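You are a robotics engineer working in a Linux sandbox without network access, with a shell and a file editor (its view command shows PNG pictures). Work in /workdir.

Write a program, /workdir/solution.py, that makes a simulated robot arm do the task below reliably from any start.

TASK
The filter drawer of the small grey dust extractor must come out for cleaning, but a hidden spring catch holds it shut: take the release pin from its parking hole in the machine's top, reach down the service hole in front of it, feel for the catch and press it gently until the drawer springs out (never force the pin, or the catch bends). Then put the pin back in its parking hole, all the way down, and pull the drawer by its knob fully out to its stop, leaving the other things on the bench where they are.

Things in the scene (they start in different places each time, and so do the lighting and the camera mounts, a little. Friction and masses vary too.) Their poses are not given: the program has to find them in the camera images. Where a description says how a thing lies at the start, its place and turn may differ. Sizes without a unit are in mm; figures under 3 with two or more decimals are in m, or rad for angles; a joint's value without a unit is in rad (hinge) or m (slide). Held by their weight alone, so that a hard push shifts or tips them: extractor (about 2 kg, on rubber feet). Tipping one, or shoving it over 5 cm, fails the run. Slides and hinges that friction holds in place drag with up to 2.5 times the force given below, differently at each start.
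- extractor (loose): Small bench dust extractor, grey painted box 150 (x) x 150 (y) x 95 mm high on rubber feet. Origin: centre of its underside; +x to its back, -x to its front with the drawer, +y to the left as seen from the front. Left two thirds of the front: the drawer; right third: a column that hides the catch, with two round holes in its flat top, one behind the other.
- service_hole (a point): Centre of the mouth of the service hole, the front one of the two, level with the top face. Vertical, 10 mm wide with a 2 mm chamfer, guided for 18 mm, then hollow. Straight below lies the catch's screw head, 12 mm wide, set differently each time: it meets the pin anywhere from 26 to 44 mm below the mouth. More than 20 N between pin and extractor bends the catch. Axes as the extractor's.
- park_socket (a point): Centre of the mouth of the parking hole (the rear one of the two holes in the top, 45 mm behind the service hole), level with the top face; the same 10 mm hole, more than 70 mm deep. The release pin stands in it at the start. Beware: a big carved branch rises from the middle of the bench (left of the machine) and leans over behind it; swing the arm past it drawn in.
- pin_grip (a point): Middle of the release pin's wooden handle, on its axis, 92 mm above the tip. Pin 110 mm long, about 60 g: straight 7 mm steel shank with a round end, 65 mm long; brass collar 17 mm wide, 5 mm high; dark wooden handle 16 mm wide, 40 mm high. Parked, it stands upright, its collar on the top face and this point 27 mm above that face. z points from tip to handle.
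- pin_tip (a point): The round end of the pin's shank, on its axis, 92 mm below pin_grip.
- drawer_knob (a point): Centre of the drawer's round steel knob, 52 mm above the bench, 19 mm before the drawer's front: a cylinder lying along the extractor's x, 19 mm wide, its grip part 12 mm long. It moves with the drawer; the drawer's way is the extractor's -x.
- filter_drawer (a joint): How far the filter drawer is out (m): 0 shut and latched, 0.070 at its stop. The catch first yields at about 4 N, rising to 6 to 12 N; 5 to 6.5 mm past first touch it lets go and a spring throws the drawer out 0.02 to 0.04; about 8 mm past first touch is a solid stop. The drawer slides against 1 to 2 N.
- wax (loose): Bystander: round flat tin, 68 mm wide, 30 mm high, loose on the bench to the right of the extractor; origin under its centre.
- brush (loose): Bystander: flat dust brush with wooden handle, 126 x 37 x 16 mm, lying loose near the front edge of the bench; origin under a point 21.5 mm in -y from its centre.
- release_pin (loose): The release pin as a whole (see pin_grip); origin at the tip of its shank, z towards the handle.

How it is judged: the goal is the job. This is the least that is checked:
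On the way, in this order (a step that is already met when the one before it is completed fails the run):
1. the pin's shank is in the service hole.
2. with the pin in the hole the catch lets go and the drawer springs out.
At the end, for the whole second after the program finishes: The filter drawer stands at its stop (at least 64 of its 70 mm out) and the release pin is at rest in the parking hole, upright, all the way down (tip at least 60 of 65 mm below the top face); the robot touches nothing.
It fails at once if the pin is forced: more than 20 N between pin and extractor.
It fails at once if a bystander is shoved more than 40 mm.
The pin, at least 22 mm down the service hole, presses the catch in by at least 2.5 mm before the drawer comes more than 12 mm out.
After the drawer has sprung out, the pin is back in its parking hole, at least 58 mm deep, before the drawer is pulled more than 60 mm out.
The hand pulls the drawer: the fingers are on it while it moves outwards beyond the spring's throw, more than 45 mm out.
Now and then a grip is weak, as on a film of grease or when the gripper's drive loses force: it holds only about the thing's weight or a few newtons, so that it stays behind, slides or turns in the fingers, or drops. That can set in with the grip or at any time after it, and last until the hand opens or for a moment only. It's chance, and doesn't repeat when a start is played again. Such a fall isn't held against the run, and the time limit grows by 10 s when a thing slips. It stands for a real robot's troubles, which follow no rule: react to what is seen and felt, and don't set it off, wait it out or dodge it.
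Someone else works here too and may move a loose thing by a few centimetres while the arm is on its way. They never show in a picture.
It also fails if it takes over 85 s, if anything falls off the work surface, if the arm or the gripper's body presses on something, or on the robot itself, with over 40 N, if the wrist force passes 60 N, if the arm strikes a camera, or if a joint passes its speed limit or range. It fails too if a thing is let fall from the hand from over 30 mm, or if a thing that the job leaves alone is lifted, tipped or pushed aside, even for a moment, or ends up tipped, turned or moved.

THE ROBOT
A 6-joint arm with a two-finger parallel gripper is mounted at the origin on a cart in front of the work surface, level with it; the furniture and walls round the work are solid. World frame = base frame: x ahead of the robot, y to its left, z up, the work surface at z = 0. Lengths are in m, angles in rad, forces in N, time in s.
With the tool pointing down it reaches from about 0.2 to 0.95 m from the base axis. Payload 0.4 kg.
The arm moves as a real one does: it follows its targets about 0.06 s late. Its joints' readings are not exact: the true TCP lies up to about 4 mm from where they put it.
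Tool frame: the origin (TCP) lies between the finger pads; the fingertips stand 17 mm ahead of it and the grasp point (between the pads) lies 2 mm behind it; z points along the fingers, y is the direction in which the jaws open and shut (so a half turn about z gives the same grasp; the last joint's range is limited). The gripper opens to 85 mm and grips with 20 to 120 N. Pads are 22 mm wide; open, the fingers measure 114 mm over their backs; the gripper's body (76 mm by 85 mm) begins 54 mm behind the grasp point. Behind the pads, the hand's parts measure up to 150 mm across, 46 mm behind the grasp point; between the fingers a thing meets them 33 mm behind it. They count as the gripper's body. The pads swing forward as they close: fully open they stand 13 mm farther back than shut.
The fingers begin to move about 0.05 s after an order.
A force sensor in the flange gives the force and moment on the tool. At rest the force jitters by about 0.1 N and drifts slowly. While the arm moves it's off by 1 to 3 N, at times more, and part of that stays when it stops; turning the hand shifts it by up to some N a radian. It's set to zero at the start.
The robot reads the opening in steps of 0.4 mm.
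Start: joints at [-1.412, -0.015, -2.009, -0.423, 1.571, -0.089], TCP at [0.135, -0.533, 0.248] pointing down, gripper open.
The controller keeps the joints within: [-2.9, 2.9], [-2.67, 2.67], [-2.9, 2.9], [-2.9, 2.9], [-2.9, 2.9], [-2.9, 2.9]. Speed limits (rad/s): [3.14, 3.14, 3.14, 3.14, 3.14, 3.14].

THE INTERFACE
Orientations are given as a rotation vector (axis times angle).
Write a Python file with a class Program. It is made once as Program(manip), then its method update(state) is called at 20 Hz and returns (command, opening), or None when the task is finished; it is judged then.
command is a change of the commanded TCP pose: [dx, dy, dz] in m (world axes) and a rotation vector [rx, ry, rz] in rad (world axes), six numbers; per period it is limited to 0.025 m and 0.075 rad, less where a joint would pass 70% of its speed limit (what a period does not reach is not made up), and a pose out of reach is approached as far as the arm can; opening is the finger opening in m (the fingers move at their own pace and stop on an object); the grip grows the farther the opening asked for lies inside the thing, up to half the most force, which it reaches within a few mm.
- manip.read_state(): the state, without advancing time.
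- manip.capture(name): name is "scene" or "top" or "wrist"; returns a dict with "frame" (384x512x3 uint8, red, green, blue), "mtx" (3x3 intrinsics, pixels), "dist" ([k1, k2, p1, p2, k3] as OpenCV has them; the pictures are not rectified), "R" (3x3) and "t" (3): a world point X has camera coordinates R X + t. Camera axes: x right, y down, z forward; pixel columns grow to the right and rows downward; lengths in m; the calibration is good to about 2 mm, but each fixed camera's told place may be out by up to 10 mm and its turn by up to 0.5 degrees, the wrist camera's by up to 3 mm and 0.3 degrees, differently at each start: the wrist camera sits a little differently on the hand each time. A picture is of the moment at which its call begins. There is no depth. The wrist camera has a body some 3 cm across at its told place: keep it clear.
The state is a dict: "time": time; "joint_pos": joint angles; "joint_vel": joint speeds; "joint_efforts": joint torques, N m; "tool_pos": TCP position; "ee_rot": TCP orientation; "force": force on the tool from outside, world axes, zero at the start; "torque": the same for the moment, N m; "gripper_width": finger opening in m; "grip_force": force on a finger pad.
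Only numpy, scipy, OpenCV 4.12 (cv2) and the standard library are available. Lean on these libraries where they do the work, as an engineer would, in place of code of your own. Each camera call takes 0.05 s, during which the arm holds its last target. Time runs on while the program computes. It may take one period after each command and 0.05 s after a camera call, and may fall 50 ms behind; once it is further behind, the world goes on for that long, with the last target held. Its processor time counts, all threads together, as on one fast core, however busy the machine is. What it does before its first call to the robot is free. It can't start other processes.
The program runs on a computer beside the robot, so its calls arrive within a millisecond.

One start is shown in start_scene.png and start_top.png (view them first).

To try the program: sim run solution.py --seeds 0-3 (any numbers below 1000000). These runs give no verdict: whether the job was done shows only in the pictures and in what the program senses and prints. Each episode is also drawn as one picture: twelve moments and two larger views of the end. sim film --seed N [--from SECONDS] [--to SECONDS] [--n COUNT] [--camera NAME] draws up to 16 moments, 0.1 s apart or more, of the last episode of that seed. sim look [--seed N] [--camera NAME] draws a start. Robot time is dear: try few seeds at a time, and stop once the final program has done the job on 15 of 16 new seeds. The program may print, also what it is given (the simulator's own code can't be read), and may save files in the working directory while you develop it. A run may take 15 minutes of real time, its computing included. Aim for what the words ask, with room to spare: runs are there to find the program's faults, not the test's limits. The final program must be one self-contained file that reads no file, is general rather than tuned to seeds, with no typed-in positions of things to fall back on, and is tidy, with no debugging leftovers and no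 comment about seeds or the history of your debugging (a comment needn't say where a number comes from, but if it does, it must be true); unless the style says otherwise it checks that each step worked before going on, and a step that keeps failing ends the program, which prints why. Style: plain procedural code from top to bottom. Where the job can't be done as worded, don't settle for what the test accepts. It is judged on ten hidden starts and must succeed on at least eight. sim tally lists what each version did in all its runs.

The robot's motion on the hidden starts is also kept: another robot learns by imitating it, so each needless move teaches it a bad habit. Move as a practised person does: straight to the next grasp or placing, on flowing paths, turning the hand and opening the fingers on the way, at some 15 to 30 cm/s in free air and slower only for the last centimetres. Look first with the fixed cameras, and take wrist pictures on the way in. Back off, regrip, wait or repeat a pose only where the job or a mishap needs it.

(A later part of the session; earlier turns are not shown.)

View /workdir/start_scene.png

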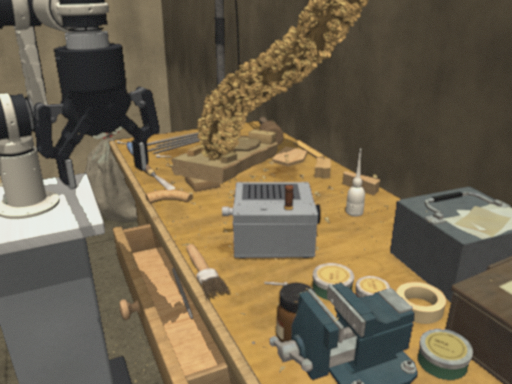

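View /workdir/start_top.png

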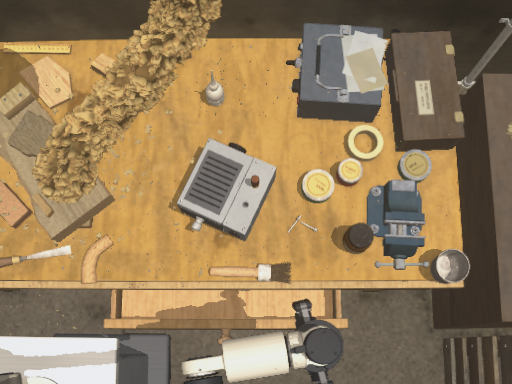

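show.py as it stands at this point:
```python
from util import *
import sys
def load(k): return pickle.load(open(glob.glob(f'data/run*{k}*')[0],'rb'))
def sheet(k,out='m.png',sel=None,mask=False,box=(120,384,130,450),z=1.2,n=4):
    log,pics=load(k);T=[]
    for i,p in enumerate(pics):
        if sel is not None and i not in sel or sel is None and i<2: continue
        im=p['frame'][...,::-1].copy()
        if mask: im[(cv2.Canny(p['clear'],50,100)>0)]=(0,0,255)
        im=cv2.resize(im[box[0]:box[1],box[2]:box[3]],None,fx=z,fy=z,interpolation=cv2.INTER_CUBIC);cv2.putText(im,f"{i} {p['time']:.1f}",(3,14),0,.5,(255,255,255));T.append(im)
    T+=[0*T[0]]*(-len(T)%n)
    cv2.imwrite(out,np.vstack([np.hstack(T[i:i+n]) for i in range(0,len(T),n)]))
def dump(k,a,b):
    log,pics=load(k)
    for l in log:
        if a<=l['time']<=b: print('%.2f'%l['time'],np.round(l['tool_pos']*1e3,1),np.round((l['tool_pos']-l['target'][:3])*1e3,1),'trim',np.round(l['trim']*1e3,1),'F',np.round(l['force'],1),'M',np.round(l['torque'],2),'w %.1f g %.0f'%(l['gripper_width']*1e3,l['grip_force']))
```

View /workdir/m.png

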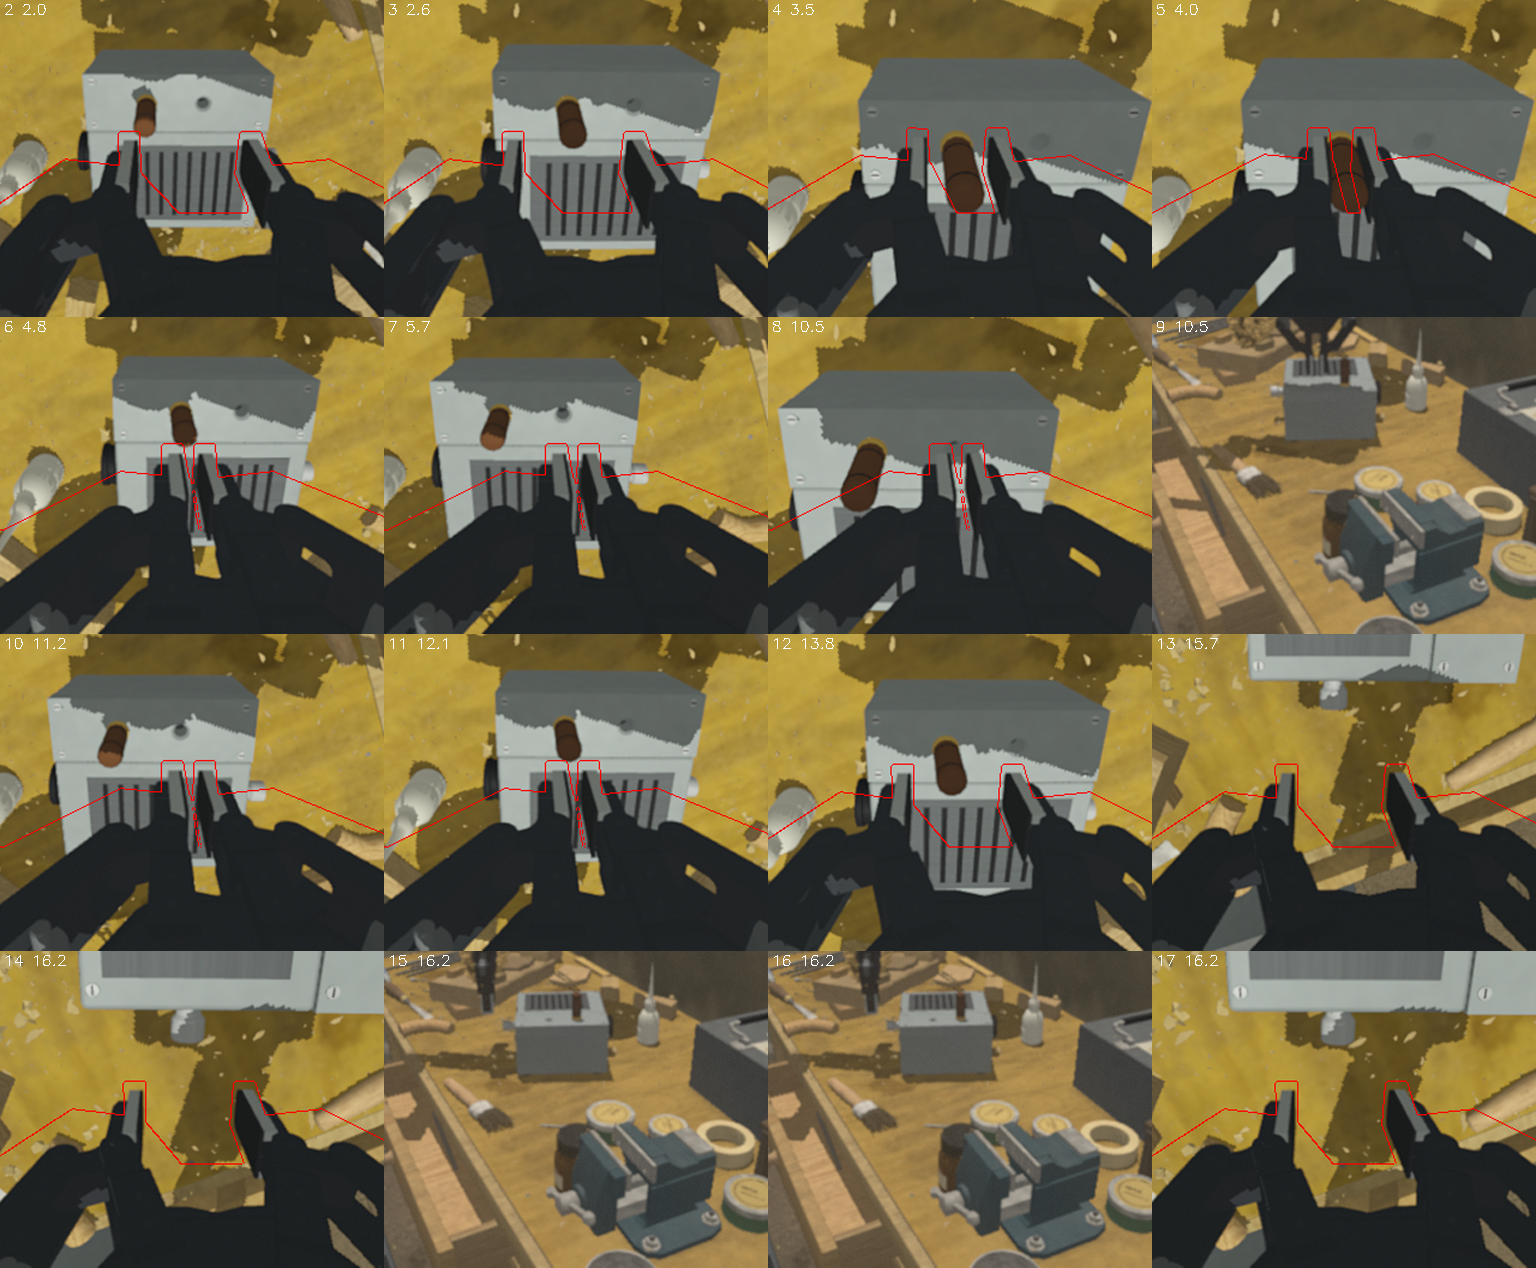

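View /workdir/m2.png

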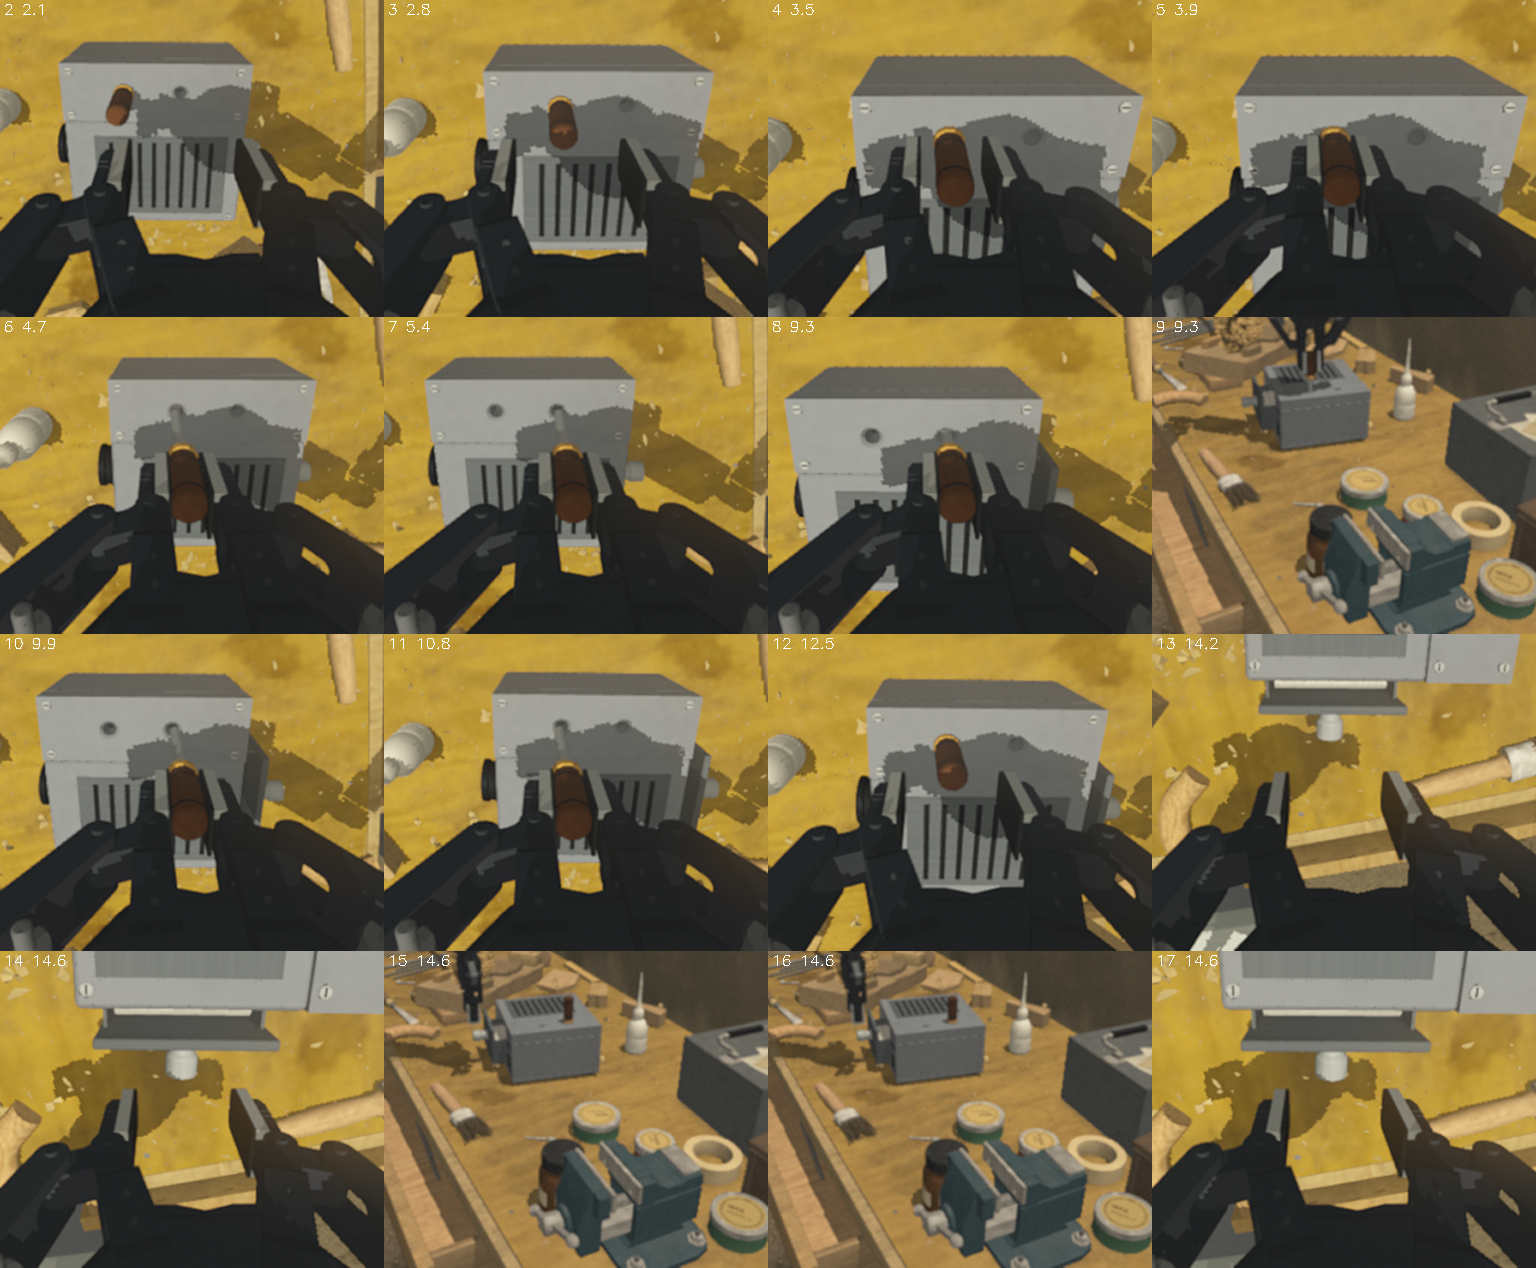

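```bash
cd /workdir; python3 -c "
from show import *
dump('_949',3.5,5.0)
log,pics=load('_875')
import cv2
c=np.array([496.3,-318.5,92.5])/1e3;yaw=np.radians(-12.9)
E=Rot.from_euler('z',yaw).as_matrix()
def tri(obs):
    A=0;b=0
    for i,uv,cc in obs:
        o,d=ray(pics[i],uv);d=d[0]/np.linalg.norm(d);o=E.T@(o-cc);d=E.T@d;P=np.eye(3)-np.outer(d,d);A=A+P;b=b+P@o
    return np.linalg.solve(A,b)*1e3
T=[cv2.resize(pics[i]['frame'][y:y+110,x:x+190,::-1],None,fx=4,fy=4,interpolation=cv2.INTER_CUBIC) for i,x,y in [(8,230,190),(10,230,190),(13,190,110),(14,190,110),(12,230,190),(15,170,145)]]
cv2.imwrite('m.png',np.vstack([np.hstack(T[i:i+2]) for i in(0,2,4)]))
"
```

View /workdir/m.png

```text
3.65 [ 493.4 -390.2  118.5] [-0.6 -0.6 -1.3] trim [-0.4  0.6 -0.8] F [ 3.7 -2.2 -0. ] M [-0.07 -0.13  0.01] w 30.2 g 0
3.70 [ 493.4 -390.1  118.4] [-0.6 -0.5 -1.3] trim [-0.3  0.7 -0.5] F [ 3.7 -2.  -0.4] M [-0.06 -0.13 -0.  ] w 24.1 g 0
3.75 [ 493.5 -390.1  118.5] [-0.5 -0.5 -1.3] trim [-0.2  0.8 -0.2] F [ 3.9 -2.1 -0.6] M [-0.08 -0.12  0.02] w 16.5 g 0
3.80 [ 493.5 -390.2  118.6] [-0.5 -0.6 -1.2] trim [-0.1  0.9 -0. ] F [ 4.  -2.7  3.3] M [-0.14 -0.19 -0.  ] w 14.4 g 59
3.85 [ 493.5 -390.2  118.6] [-0.5 -0.5 -1.1] trim [-0.   1.   0.2] F [ 4.1 -2.9  1.1] M [-0.14 -0.18  0.01] w 14.4 g 59
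3.90 [ 493.3 -390.   118.6] [-0.6 -0.4 -1.1] trim [0.1 1.1 0.4] F [ 4.3 -3.1  0.3] M [-0.11 -0.16  0.  ] w 14.4 g 59
3.95 [ 493.2 -389.9  118.7] [-0.8 -0.3 -1.1] trim [0.3 1.1 0.6] F [ 4.  -2.5 -0.2] M [-0.11 -0.13  0.01] w 14.4 g 58
4.00 [ 493.1 -389.6  118.7] [-0.8 -0.  -2.1] trim [0.4 1.1 0.8] F [ 3.4 -2.  -0.7] M [-0.08 -0.12  0.01] w 14.7 g 45
4.16 [ 493.5 -389.2  119.5] [-0.5  0.5 -4.1] trim [0.5 1.  0.8] F [ 4.1 -2.8 -0.6] M [-0.08 -0.14  0.01] w 15.8 g 1
4.21 [ 493.6 -389.   120.7] [-0.4  0.6 -7.3] trim [0.6 0.9 0.8] F [ 4.5 -2.3 -1.1] M [-0.06 -0.14  0.01] w 15.8 g 1
4.26 [ 493.7 -389.   123.4] [ -0.2   0.6 -10.2] trim [0.6 0.8 0.8] F [ 4.7 -3.1 -1.1] M [-0.07 -0.13  0.02] w 15.8 g 1
4.31 [ 494.  -389.2  127.9] [  0.1   0.5 -12.2] trim [0.6 0.7 0.8] F [ 4.1 -2.4 -1.9] M [-0.07 -0.12  0.  ] w 15.8 g 1
4.36 [ 494.3 -389.4  133.8] [  0.4   0.2 -13.4] trim [0.6 0.7 0.8] F [ 3.8 -2.4 -1.5] M [-0.05 -0.08  0.01] w 15.8 g 1
4.41 [ 494.5 -389.7  140.8] [  0.6  -0.1 -14. ] trim [0.6 0.7 0.8] F [ 3.3 -1.4 -0.8] M [-0.04 -0.07  0.01] w 15.8 g 1
4.46 [ 494.7 -389.9  148.3] [  0.8  -0.3 -13.9] trim [0.6 0.7 0.8] F [ 4.7 -2.1 -0.5] M [-0.08 -0.12  0.02] w 15.8 g 1
4.51 [ 494.9 -390.1  156.1] [  0.9  -0.5 -13.3] trim [0.6 0.7 0.8] F [ 4.3 -2.6 -0.6] M [-0.08 -0.13  0.01] w 12.6 g 0
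4.56 [ 495.  -390.2  163.8] [  1.1  -0.6 -12.1] trim [0.6 0.7 0.8] F [ 4.7 -1.5 -1. ] M [-0.08 -0.13  0.01] w 8.3 g 0
4.61 [ 495.1 -390.3  171.2] [  1.2  -0.7 -10.3] trim [0.6 0.7 0.8] F [ 3.7 -1.9 -0.1] M [-0.06 -0.13  0.01] w 7.9 g 0
4.66 [ 495.2 -390.3  177.9] [ 1.3 -0.7 -7.9] trim [0.4 0.8 0.8] F [ 4.3 -2.7 -0.1] M [-0.06 -0.13  0.03] w 7.9 g 0
4.71 [ 495.2 -390.3  183.7] [ 1.3 -0.7 -5. ] trim [0.1 1.  0.8] F [ 4.2 -2.9  0.9] M [-0.08 -0.16  0.01] w 7.9 g 0
4.76 [ 495.1 -390.2  188.2] [ 1.2 -0.6 -1.5] trim [-0.1  1.1  0.8] F [ 4.3 -2.9 -0.2] M [-0.08 -0.14  0.01] w 7.9 g 0
4.81 [ 494.9 -390.   191.1] [ 1.9 -0.8  0.6] trim [-0.3  1.1  0.8] F [ 3.8 -2.8  0.4] M [-0.08 -0.13  0.01] w 7.9 g 0
```

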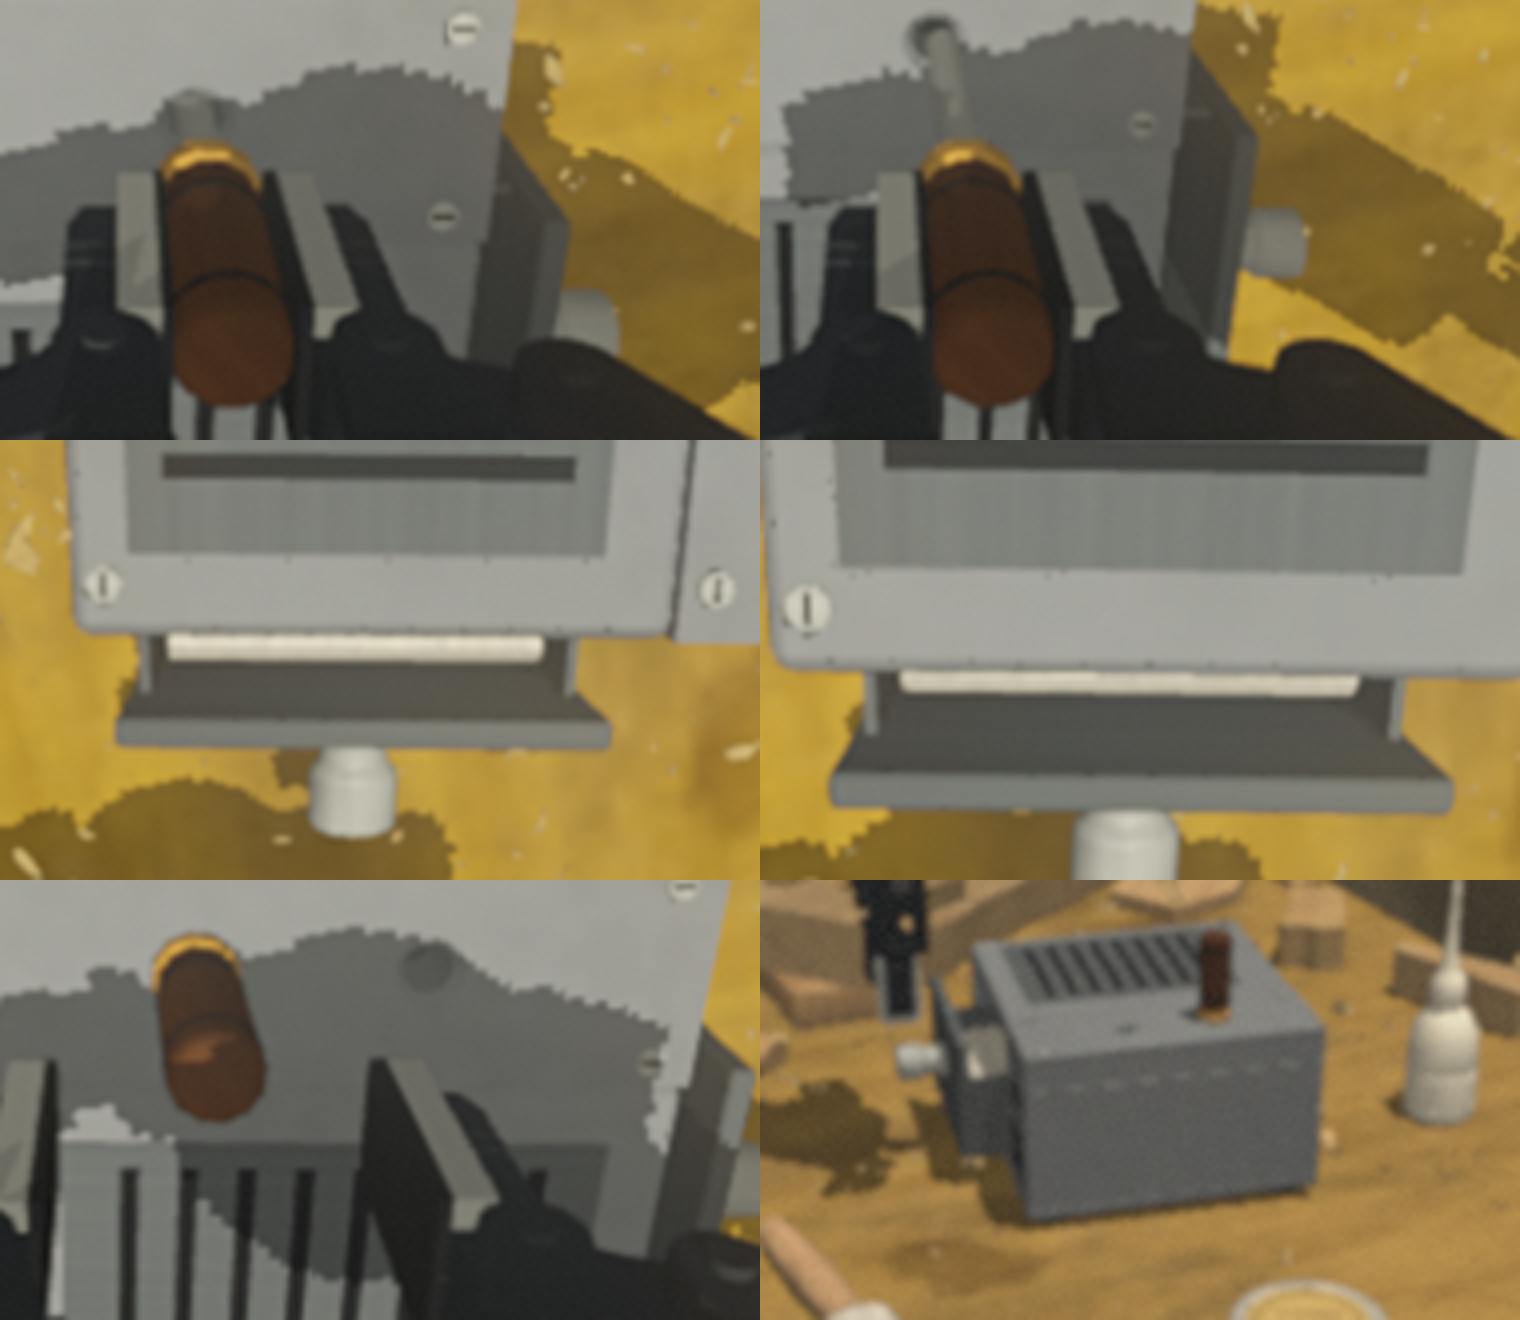

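```bash
cd /workdir; cat > facefit.py <<'E'
from show import *
exec(open('head.py').read())
def chan(c):
    r,g,b=cv2.split(c['frame'].astype('f4'));c['image']=cv2.merge([(r+g+b)/3,b-r]);return c
names='gx0 gx1 gy0 gy1 s0 sw gz foot mf mb left'.split()
def model(eye,gx0,gx1,gy0,gy1,s0,sw,gz,foot,mf,mb,left):
    E={}
    for nm,(a,b,up) in dict(gx0=((gx0,-9.5,gz),(gx0,64,gz),(-1,0,0)),gx1=((gx1,-9.5,gz),(gx1,64,gz),(1,0,0)),gy0=((-58,gy0,gz),(48,gy0,gz),(0,-1,0)),gy1=((-58,gy1,gz),(48,gy1,gz),(0,1,0))).items(): E[nm]=edge(a,b,up)
    for g in(-1,1):
        E['slot%d'%g]=np.vstack([edge((s0+12*k+g*sw,-3,gz),(s0+12*k+g*sw,58,gz),(g,0,0),gap=10) for k in range(8)])
    for nm,(a,b,o) in dict(back=((75,-73,0),(75,-27,0),(1,0,0)),front=((-75,-73,0),(-75,-27,0),(-1,0,0)),mb=((mb,-23,0),(mb,73,0),(1,0,0)),mf=((mf,-23,0),(mf,73,0),(-1,0,0)),left=((-72,left,0),(72,left,0),(0,1,0)),right=((-72,-75,0),(72,-75,0),(0,-1,0))).items():
        a,b,o=map(np.array,(a,b,o))
        if eye@o<.075: E[nm]=edge(a,b,-o,BLUE)
        else:
            E[nm+'G']=edge(a,b,-o); E[nm+'B']=edge(a-(0,0,foot),b-(0,0,foot),(0,0,1),BLUE)
    return E
par=np.array([-60.7,50.7,-12.5,65.4,-47,1.8,1,90,-74,74.,74.5])
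V=[]
for k,x0 in (('_875',[.4984,-.3182,.0935,-.2165]),('_949',[.4925,-.3339,.093,-.448])):
  log,pics=load(k)
  for i in (2,3,4,6,7,10,12,13,14):
    cam=chan(pics[i]);cam['clear'][:]=255;x0=np.array(x0);e=turn(-x0[3])@(eye(cam)-x0[:3])
    M=np.vstack(list(model(e,*par).values()))
    x,q=fit_edges(cam,M,lambda x:(turn(x[3]),x[:3]),x0,np.array([.005,.005,.003,.05]),(4,3,2));V.append([cam,e,x,k,i])
for it in range(2):
    obs=[find_edges(seen_from(v[0],turn(v[2][3]),v[2][:3]),np.vstack(list(model(v[1],*par).values())),2.) for v in V]
    def res(u,split=False):
        out=[]
        for v,x,(a,n,ok) in zip(V,u[11:].reshape(-1,6),obs):
            E=model(v[1],*u[:11]);M=np.vstack(list(E.values()));R=turn(x[3]/100)@Rot.from_rotvec([x[4]/100,x[5]/100,0]).as_matrix()
            r=((project(v[0],M[:,:3]@R.T+x[:3]/1e3)-a)*n).sum(1)
            if split:
                idx=np.cumsum([0]+[len(e) for e in E.values()]);g=ok&(abs(r)<1)
                print(v[3:],x,{k:round(float(np.median(r[a:b][g[a:b]])),1) for k,a,b in zip(E,idx,idx[1:]) if g[a:b].sum()>8})
            out+=[r[ok],x[4:]*2]
        return np.concatenate(out)
    r=least_squares(res,np.r_[par,np.ravel([np.r_[v[2]*[1e3,1e3,1e3,100],0,0] for v in V])],loss='cauchy',f_scale=.3,max_nfev=12);par=r.x[:11]
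    for v,x in zip(V,r.x[11:].reshape(-1,6)): v[2]=x[:4]/[1e3,1e3,1e3,100]
    print(dict(zip(names,np.round(par,2).tolist())),np.median(abs(r.fun)))
res(r.x,True)
P={v[4]:v for v in V if v[3]=='_875'}
off={8:(230,190,0,0),10:(230,190,760,0),13:(190,110,0,440),14:(190,110,760,440),12:(230,190,0,880)}
def tri(obs):
    A=0;b=0
    for i,(u,v) in obs.items():
        f=off[i];cam=seen_from(P[i][0],turn(P[i][2][3]),P[i][2][:3])
        o,d=ray(cam,[(u-f[2]+.5)/4-.5+f[0],(v-f[3]+.5)/4-.5+f[1]]);d=d[0]/np.linalg.norm(d);Q=np.eye(3)-np.outer(d,d);A=A+Q;b=b+Q@o
    return np.linalg.solve(A,b)*1e3
print('corner',tri({10:(1257,132),13:(610,748),14:(1452,812),12:(755,1072)}),tri({13:(117,745),14:(832,806)}))
for i,u in((13,(353,810)),(13,(353,837)),(14,(1126,860))):
    f=off[i];cam=seen_from(P[i][0],turn(P[i][2][3]),P[i][2][:3]);print('knob',onz(cam,[(u[0]-f[2]+.5)/4-.5+f[0],(u[1]-f[3]+.5)/4-.5+f[1]],-.043)*1e3)
cv2.imwrite('m.png',np.hstack([grid(rect(P[i][0],P[i][2][:3],P[i][2][3])) for i in (7,10)]))
E
python3 facefit.py
```

View /workdir/m.png

```text
{'gx0': -60.76, 'gx1': 50.52, 'gy0': -13.1, 'gy1': 64.4, 's0': -47.05, 'sw': 1.83, 'gz': 0.73, 'foot': 84.39, 'mf': -74.13, 'mb': 74.33, 'left': 73.87} 0.11732224959668552
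{'gx0': -60.76, 'gx1': 50.53, 'gy0': -13.13, 'gy1': 64.41, 's0': -47.04, 'sw': 1.84, 'gz': 0.75, 'foot': 84.31, 'mf': -74.12, 'mb': 74.32, 'left': 73.89} 0.11917573482562087
['_875', 2] [ 498.3337 -318.2548   93.3298  -21.3945   -0.1709    0.6015] {'gx0': -0.0, 'gx1': -0.1, 'gy0': 0.0, 'gy1': -0.1, 'slot-1': 0.2, 'slot1': 0.1, 'back': 0.1, 'front': 0.1, 'mb': -0.1, 'mf': 0.1, 'left': -0.1, 'rightG': 0.0, 'rightB': -0.0}
['_875', 3] [ 498.6129 -318.1483   93.4157  -21.6117   -0.3549    0.4888] {'gx1': -0.1, 'gy0': -0.1, 'gy1': -0.2, 'slot-1': 0.1, 'slot1': 0.2, 'back': 0.1, 'front': 0.1, 'mf': -0.4, 'left': -0.2, 'rightG': -0.0, 'rightB': -0.0}
['_875', 4] [ 498.7297 -317.9784   93.2099  -21.4306   -0.4202    0.7284] {'slot-1': 0.0, 'slot1': 0.0, 'back': 0.0, 'front': 0.1, 'mb': 0.0, 'mf': -0.7, 'rightG': 0.0, 'rightB': -0.1}
['_875', 6] [ 498.5381 -318.1375   93.3883  -21.5616   -0.1313    0.3489] {'gx0': 0.0, 'gy0': -0.1, 'gy1': -0.2, 'slot-1': 0.0, 'slot1': 0.1, 'back': 0.1, 'front': 0.4, 'mb': 0.1, 'mf': -0.1, 'left': -0.2, 'rightG': -0.0, 'rightB': -0.0}
['_875', 7] [ 498.3225 -318.2151   93.3286  -21.5656   -0.1993    0.1768] {'gx1': -0.1, 'gy0': -0.0, 'gy1': -0.1, 'slot-1': 0.1, 'slot1': 0.2, 'back': 0.2, 'front': 0.1, 'mb': -0.4, 'mf': -0.1, 'left': -0.2, 'rightG': 0.0, 'rightB': -0.0}
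['_875', 10] [ 497.4837 -317.6027   93.2468  -22.2187   -0.2328    0.9013] {'gx1': -0.2, 'gy0': -0.1, 'gy1': -0.2, 'slot-1': 0.0, 'slot1': 0.3, 'back': 0.2, 'front': 0.3, 'mb': -0.2, 'left': -0.2, 'rightG': 0.0, 'rightB': -0.0}
['_875', 12] [ 497.6758 -317.4627   93.299   -22.292    -0.2718    1.0217] {'gx1': 0.0, 'gy0': -0.2, 'gy1': -0.1, 'slot-1': 0.1, 'slot1': 0.1, 'back': 0.1, 'front': 0.1, 'rightG': -0.0, 'rightB': -0.0}
['_875', 13] [ 496.5578 -317.4942   93.2739  -22.3201   -0.9952    0.7262] {'gx0': -0.1, 'gy0': -0.0, 'gy1': 0.0, 'slot-1': -0.1, 'slot1': -0.1, 'front': 0.0, 'mf': -0.2, 'left': 0.1, 'right': 0.0}
['_875', 14] [ 496.7797 -317.4707   92.9841  -22.3242   -0.9092    0.7492] {'gx0': -0.2, 'gy0': -0.0, 'gy1': -0.1, 'slot-1': -0.1, 'slot1': -0.3, 'front': -0.0, 'mf': -0.3, 'left': -0.0, 'right': 0.0}
['_949', 2] [ 492.8844 -333.8187   93.6208  -44.9166   -0.7805   -0.0313] {'gx0': 0.0, 'gy0': -0.1, 'gy1': 0.0, 'slot-1': 0.1, 'slot1': 0.2, 'back': -0.0, 'front': 0.2, 'mb': 0.1, 'mf': -0.0, 'left': 0.0, 'rightG': 0.0, 'rightB': 0.0}
['_949', 3] [ 493.0015 -333.6169   93.3471  -44.8528   -0.4777   -0.1573] {'gx1': 0.1, 'gy0': 0.0, 'gy1': -0.0, 'slot-1': 0.0, 'slot1': 0.1, 'back': 0.1, 'front': -0.1, 'mf': -0.3, 'left': -0.0, 'rightB': 0.0}
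['_949', 4] [ 492.8819 -333.4623   92.8947  -45.13     -0.5054   -0.4665] {'slot-1': 0.1, 'slot1': 0.0, 'back': -0.2, 'front': -0.0, 'mb': 0.0, 'mf': -0.1, 'rightB': 0.0}
['_949', 6] [ 493.0364 -333.7225   93.5285  -44.9628   -0.5136   -0.3829] {'gx0': 0.1, 'gx1': 0.2, 'gy0': 0.0, 'slot-1': 0.1, 'slot1': 0.2, 'back': 0.1, 'front': 0.1, 'mb': 0.4, 'mf': -0.0, 'left': 0.0, 'rightB': -0.0}
['_949', 7] [ 492.7821 -333.6169   93.4451  -44.8541   -0.6695   -0.023 ] {'gx1': 0.1, 'gy0': 0.0, 'slot-1': 0.0, 'slot1': 0.2, 'back': -0.0, 'front': -0.3, 'mb': 0.0, 'mf': 0.0, 'left': 0.1, 'rightB': 0.0}
['_949', 10] [ 492.7135 -333.6938   93.5213  -44.8519   -0.5487   -0.0859] {'gx1': 0.1, 'gy0': 0.1, 'slot-1': 0.1, 'slot1': 0.2, 'back': -0.0, 'front': -0.3, 'mb': 0.1, 'mf': 0.0, 'left': 0.0, 'rightB': 0.0}
['_949', 12] [ 492.9699 -333.5069   93.0651  -44.8855   -0.4978   -0.0909] {'gy0': 0.0, 'gy1': -0.1, 'slot-1': -0.0, 'slot1': 0.1, 'back': 0.2, 'front': -0.0, 'mf': -0.2, 'rightB': 0.0}
['_949', 13] [ 491.7314 -332.785    93.1172  -44.8341   -0.9074    1.1003] {'gx0': 0.1, 'gy0': 0.1, 'gy1': 0.3, 'slot-1': -0.1, 'slot1': -0.1, 'front': -0.0, 'mf': 0.4, 'left': 0.2, 'right': 0.0}
['_949', 14] [ 491.892  -332.8921   92.7109  -44.7718   -0.5682    1.3534] {'gx0': 0.1, 'gy0': 0.1, 'gy1': 0.1, 'slot-1': -0.1, 'slot1': -0.3, 'front': -0.0, 'mf': 0.3, 'left': -0.0, 'right': 0.1}
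corner [-98.0132 -22.0244 -13.461 ] [-97.3243  69.3636 -11.4042]
knob [[-121.8866   23.5842  -43.    ]]
knob [[-128.2455   23.4206  -43.    ]]
knob [[-119.3337   23.557   -43.    ]]
```

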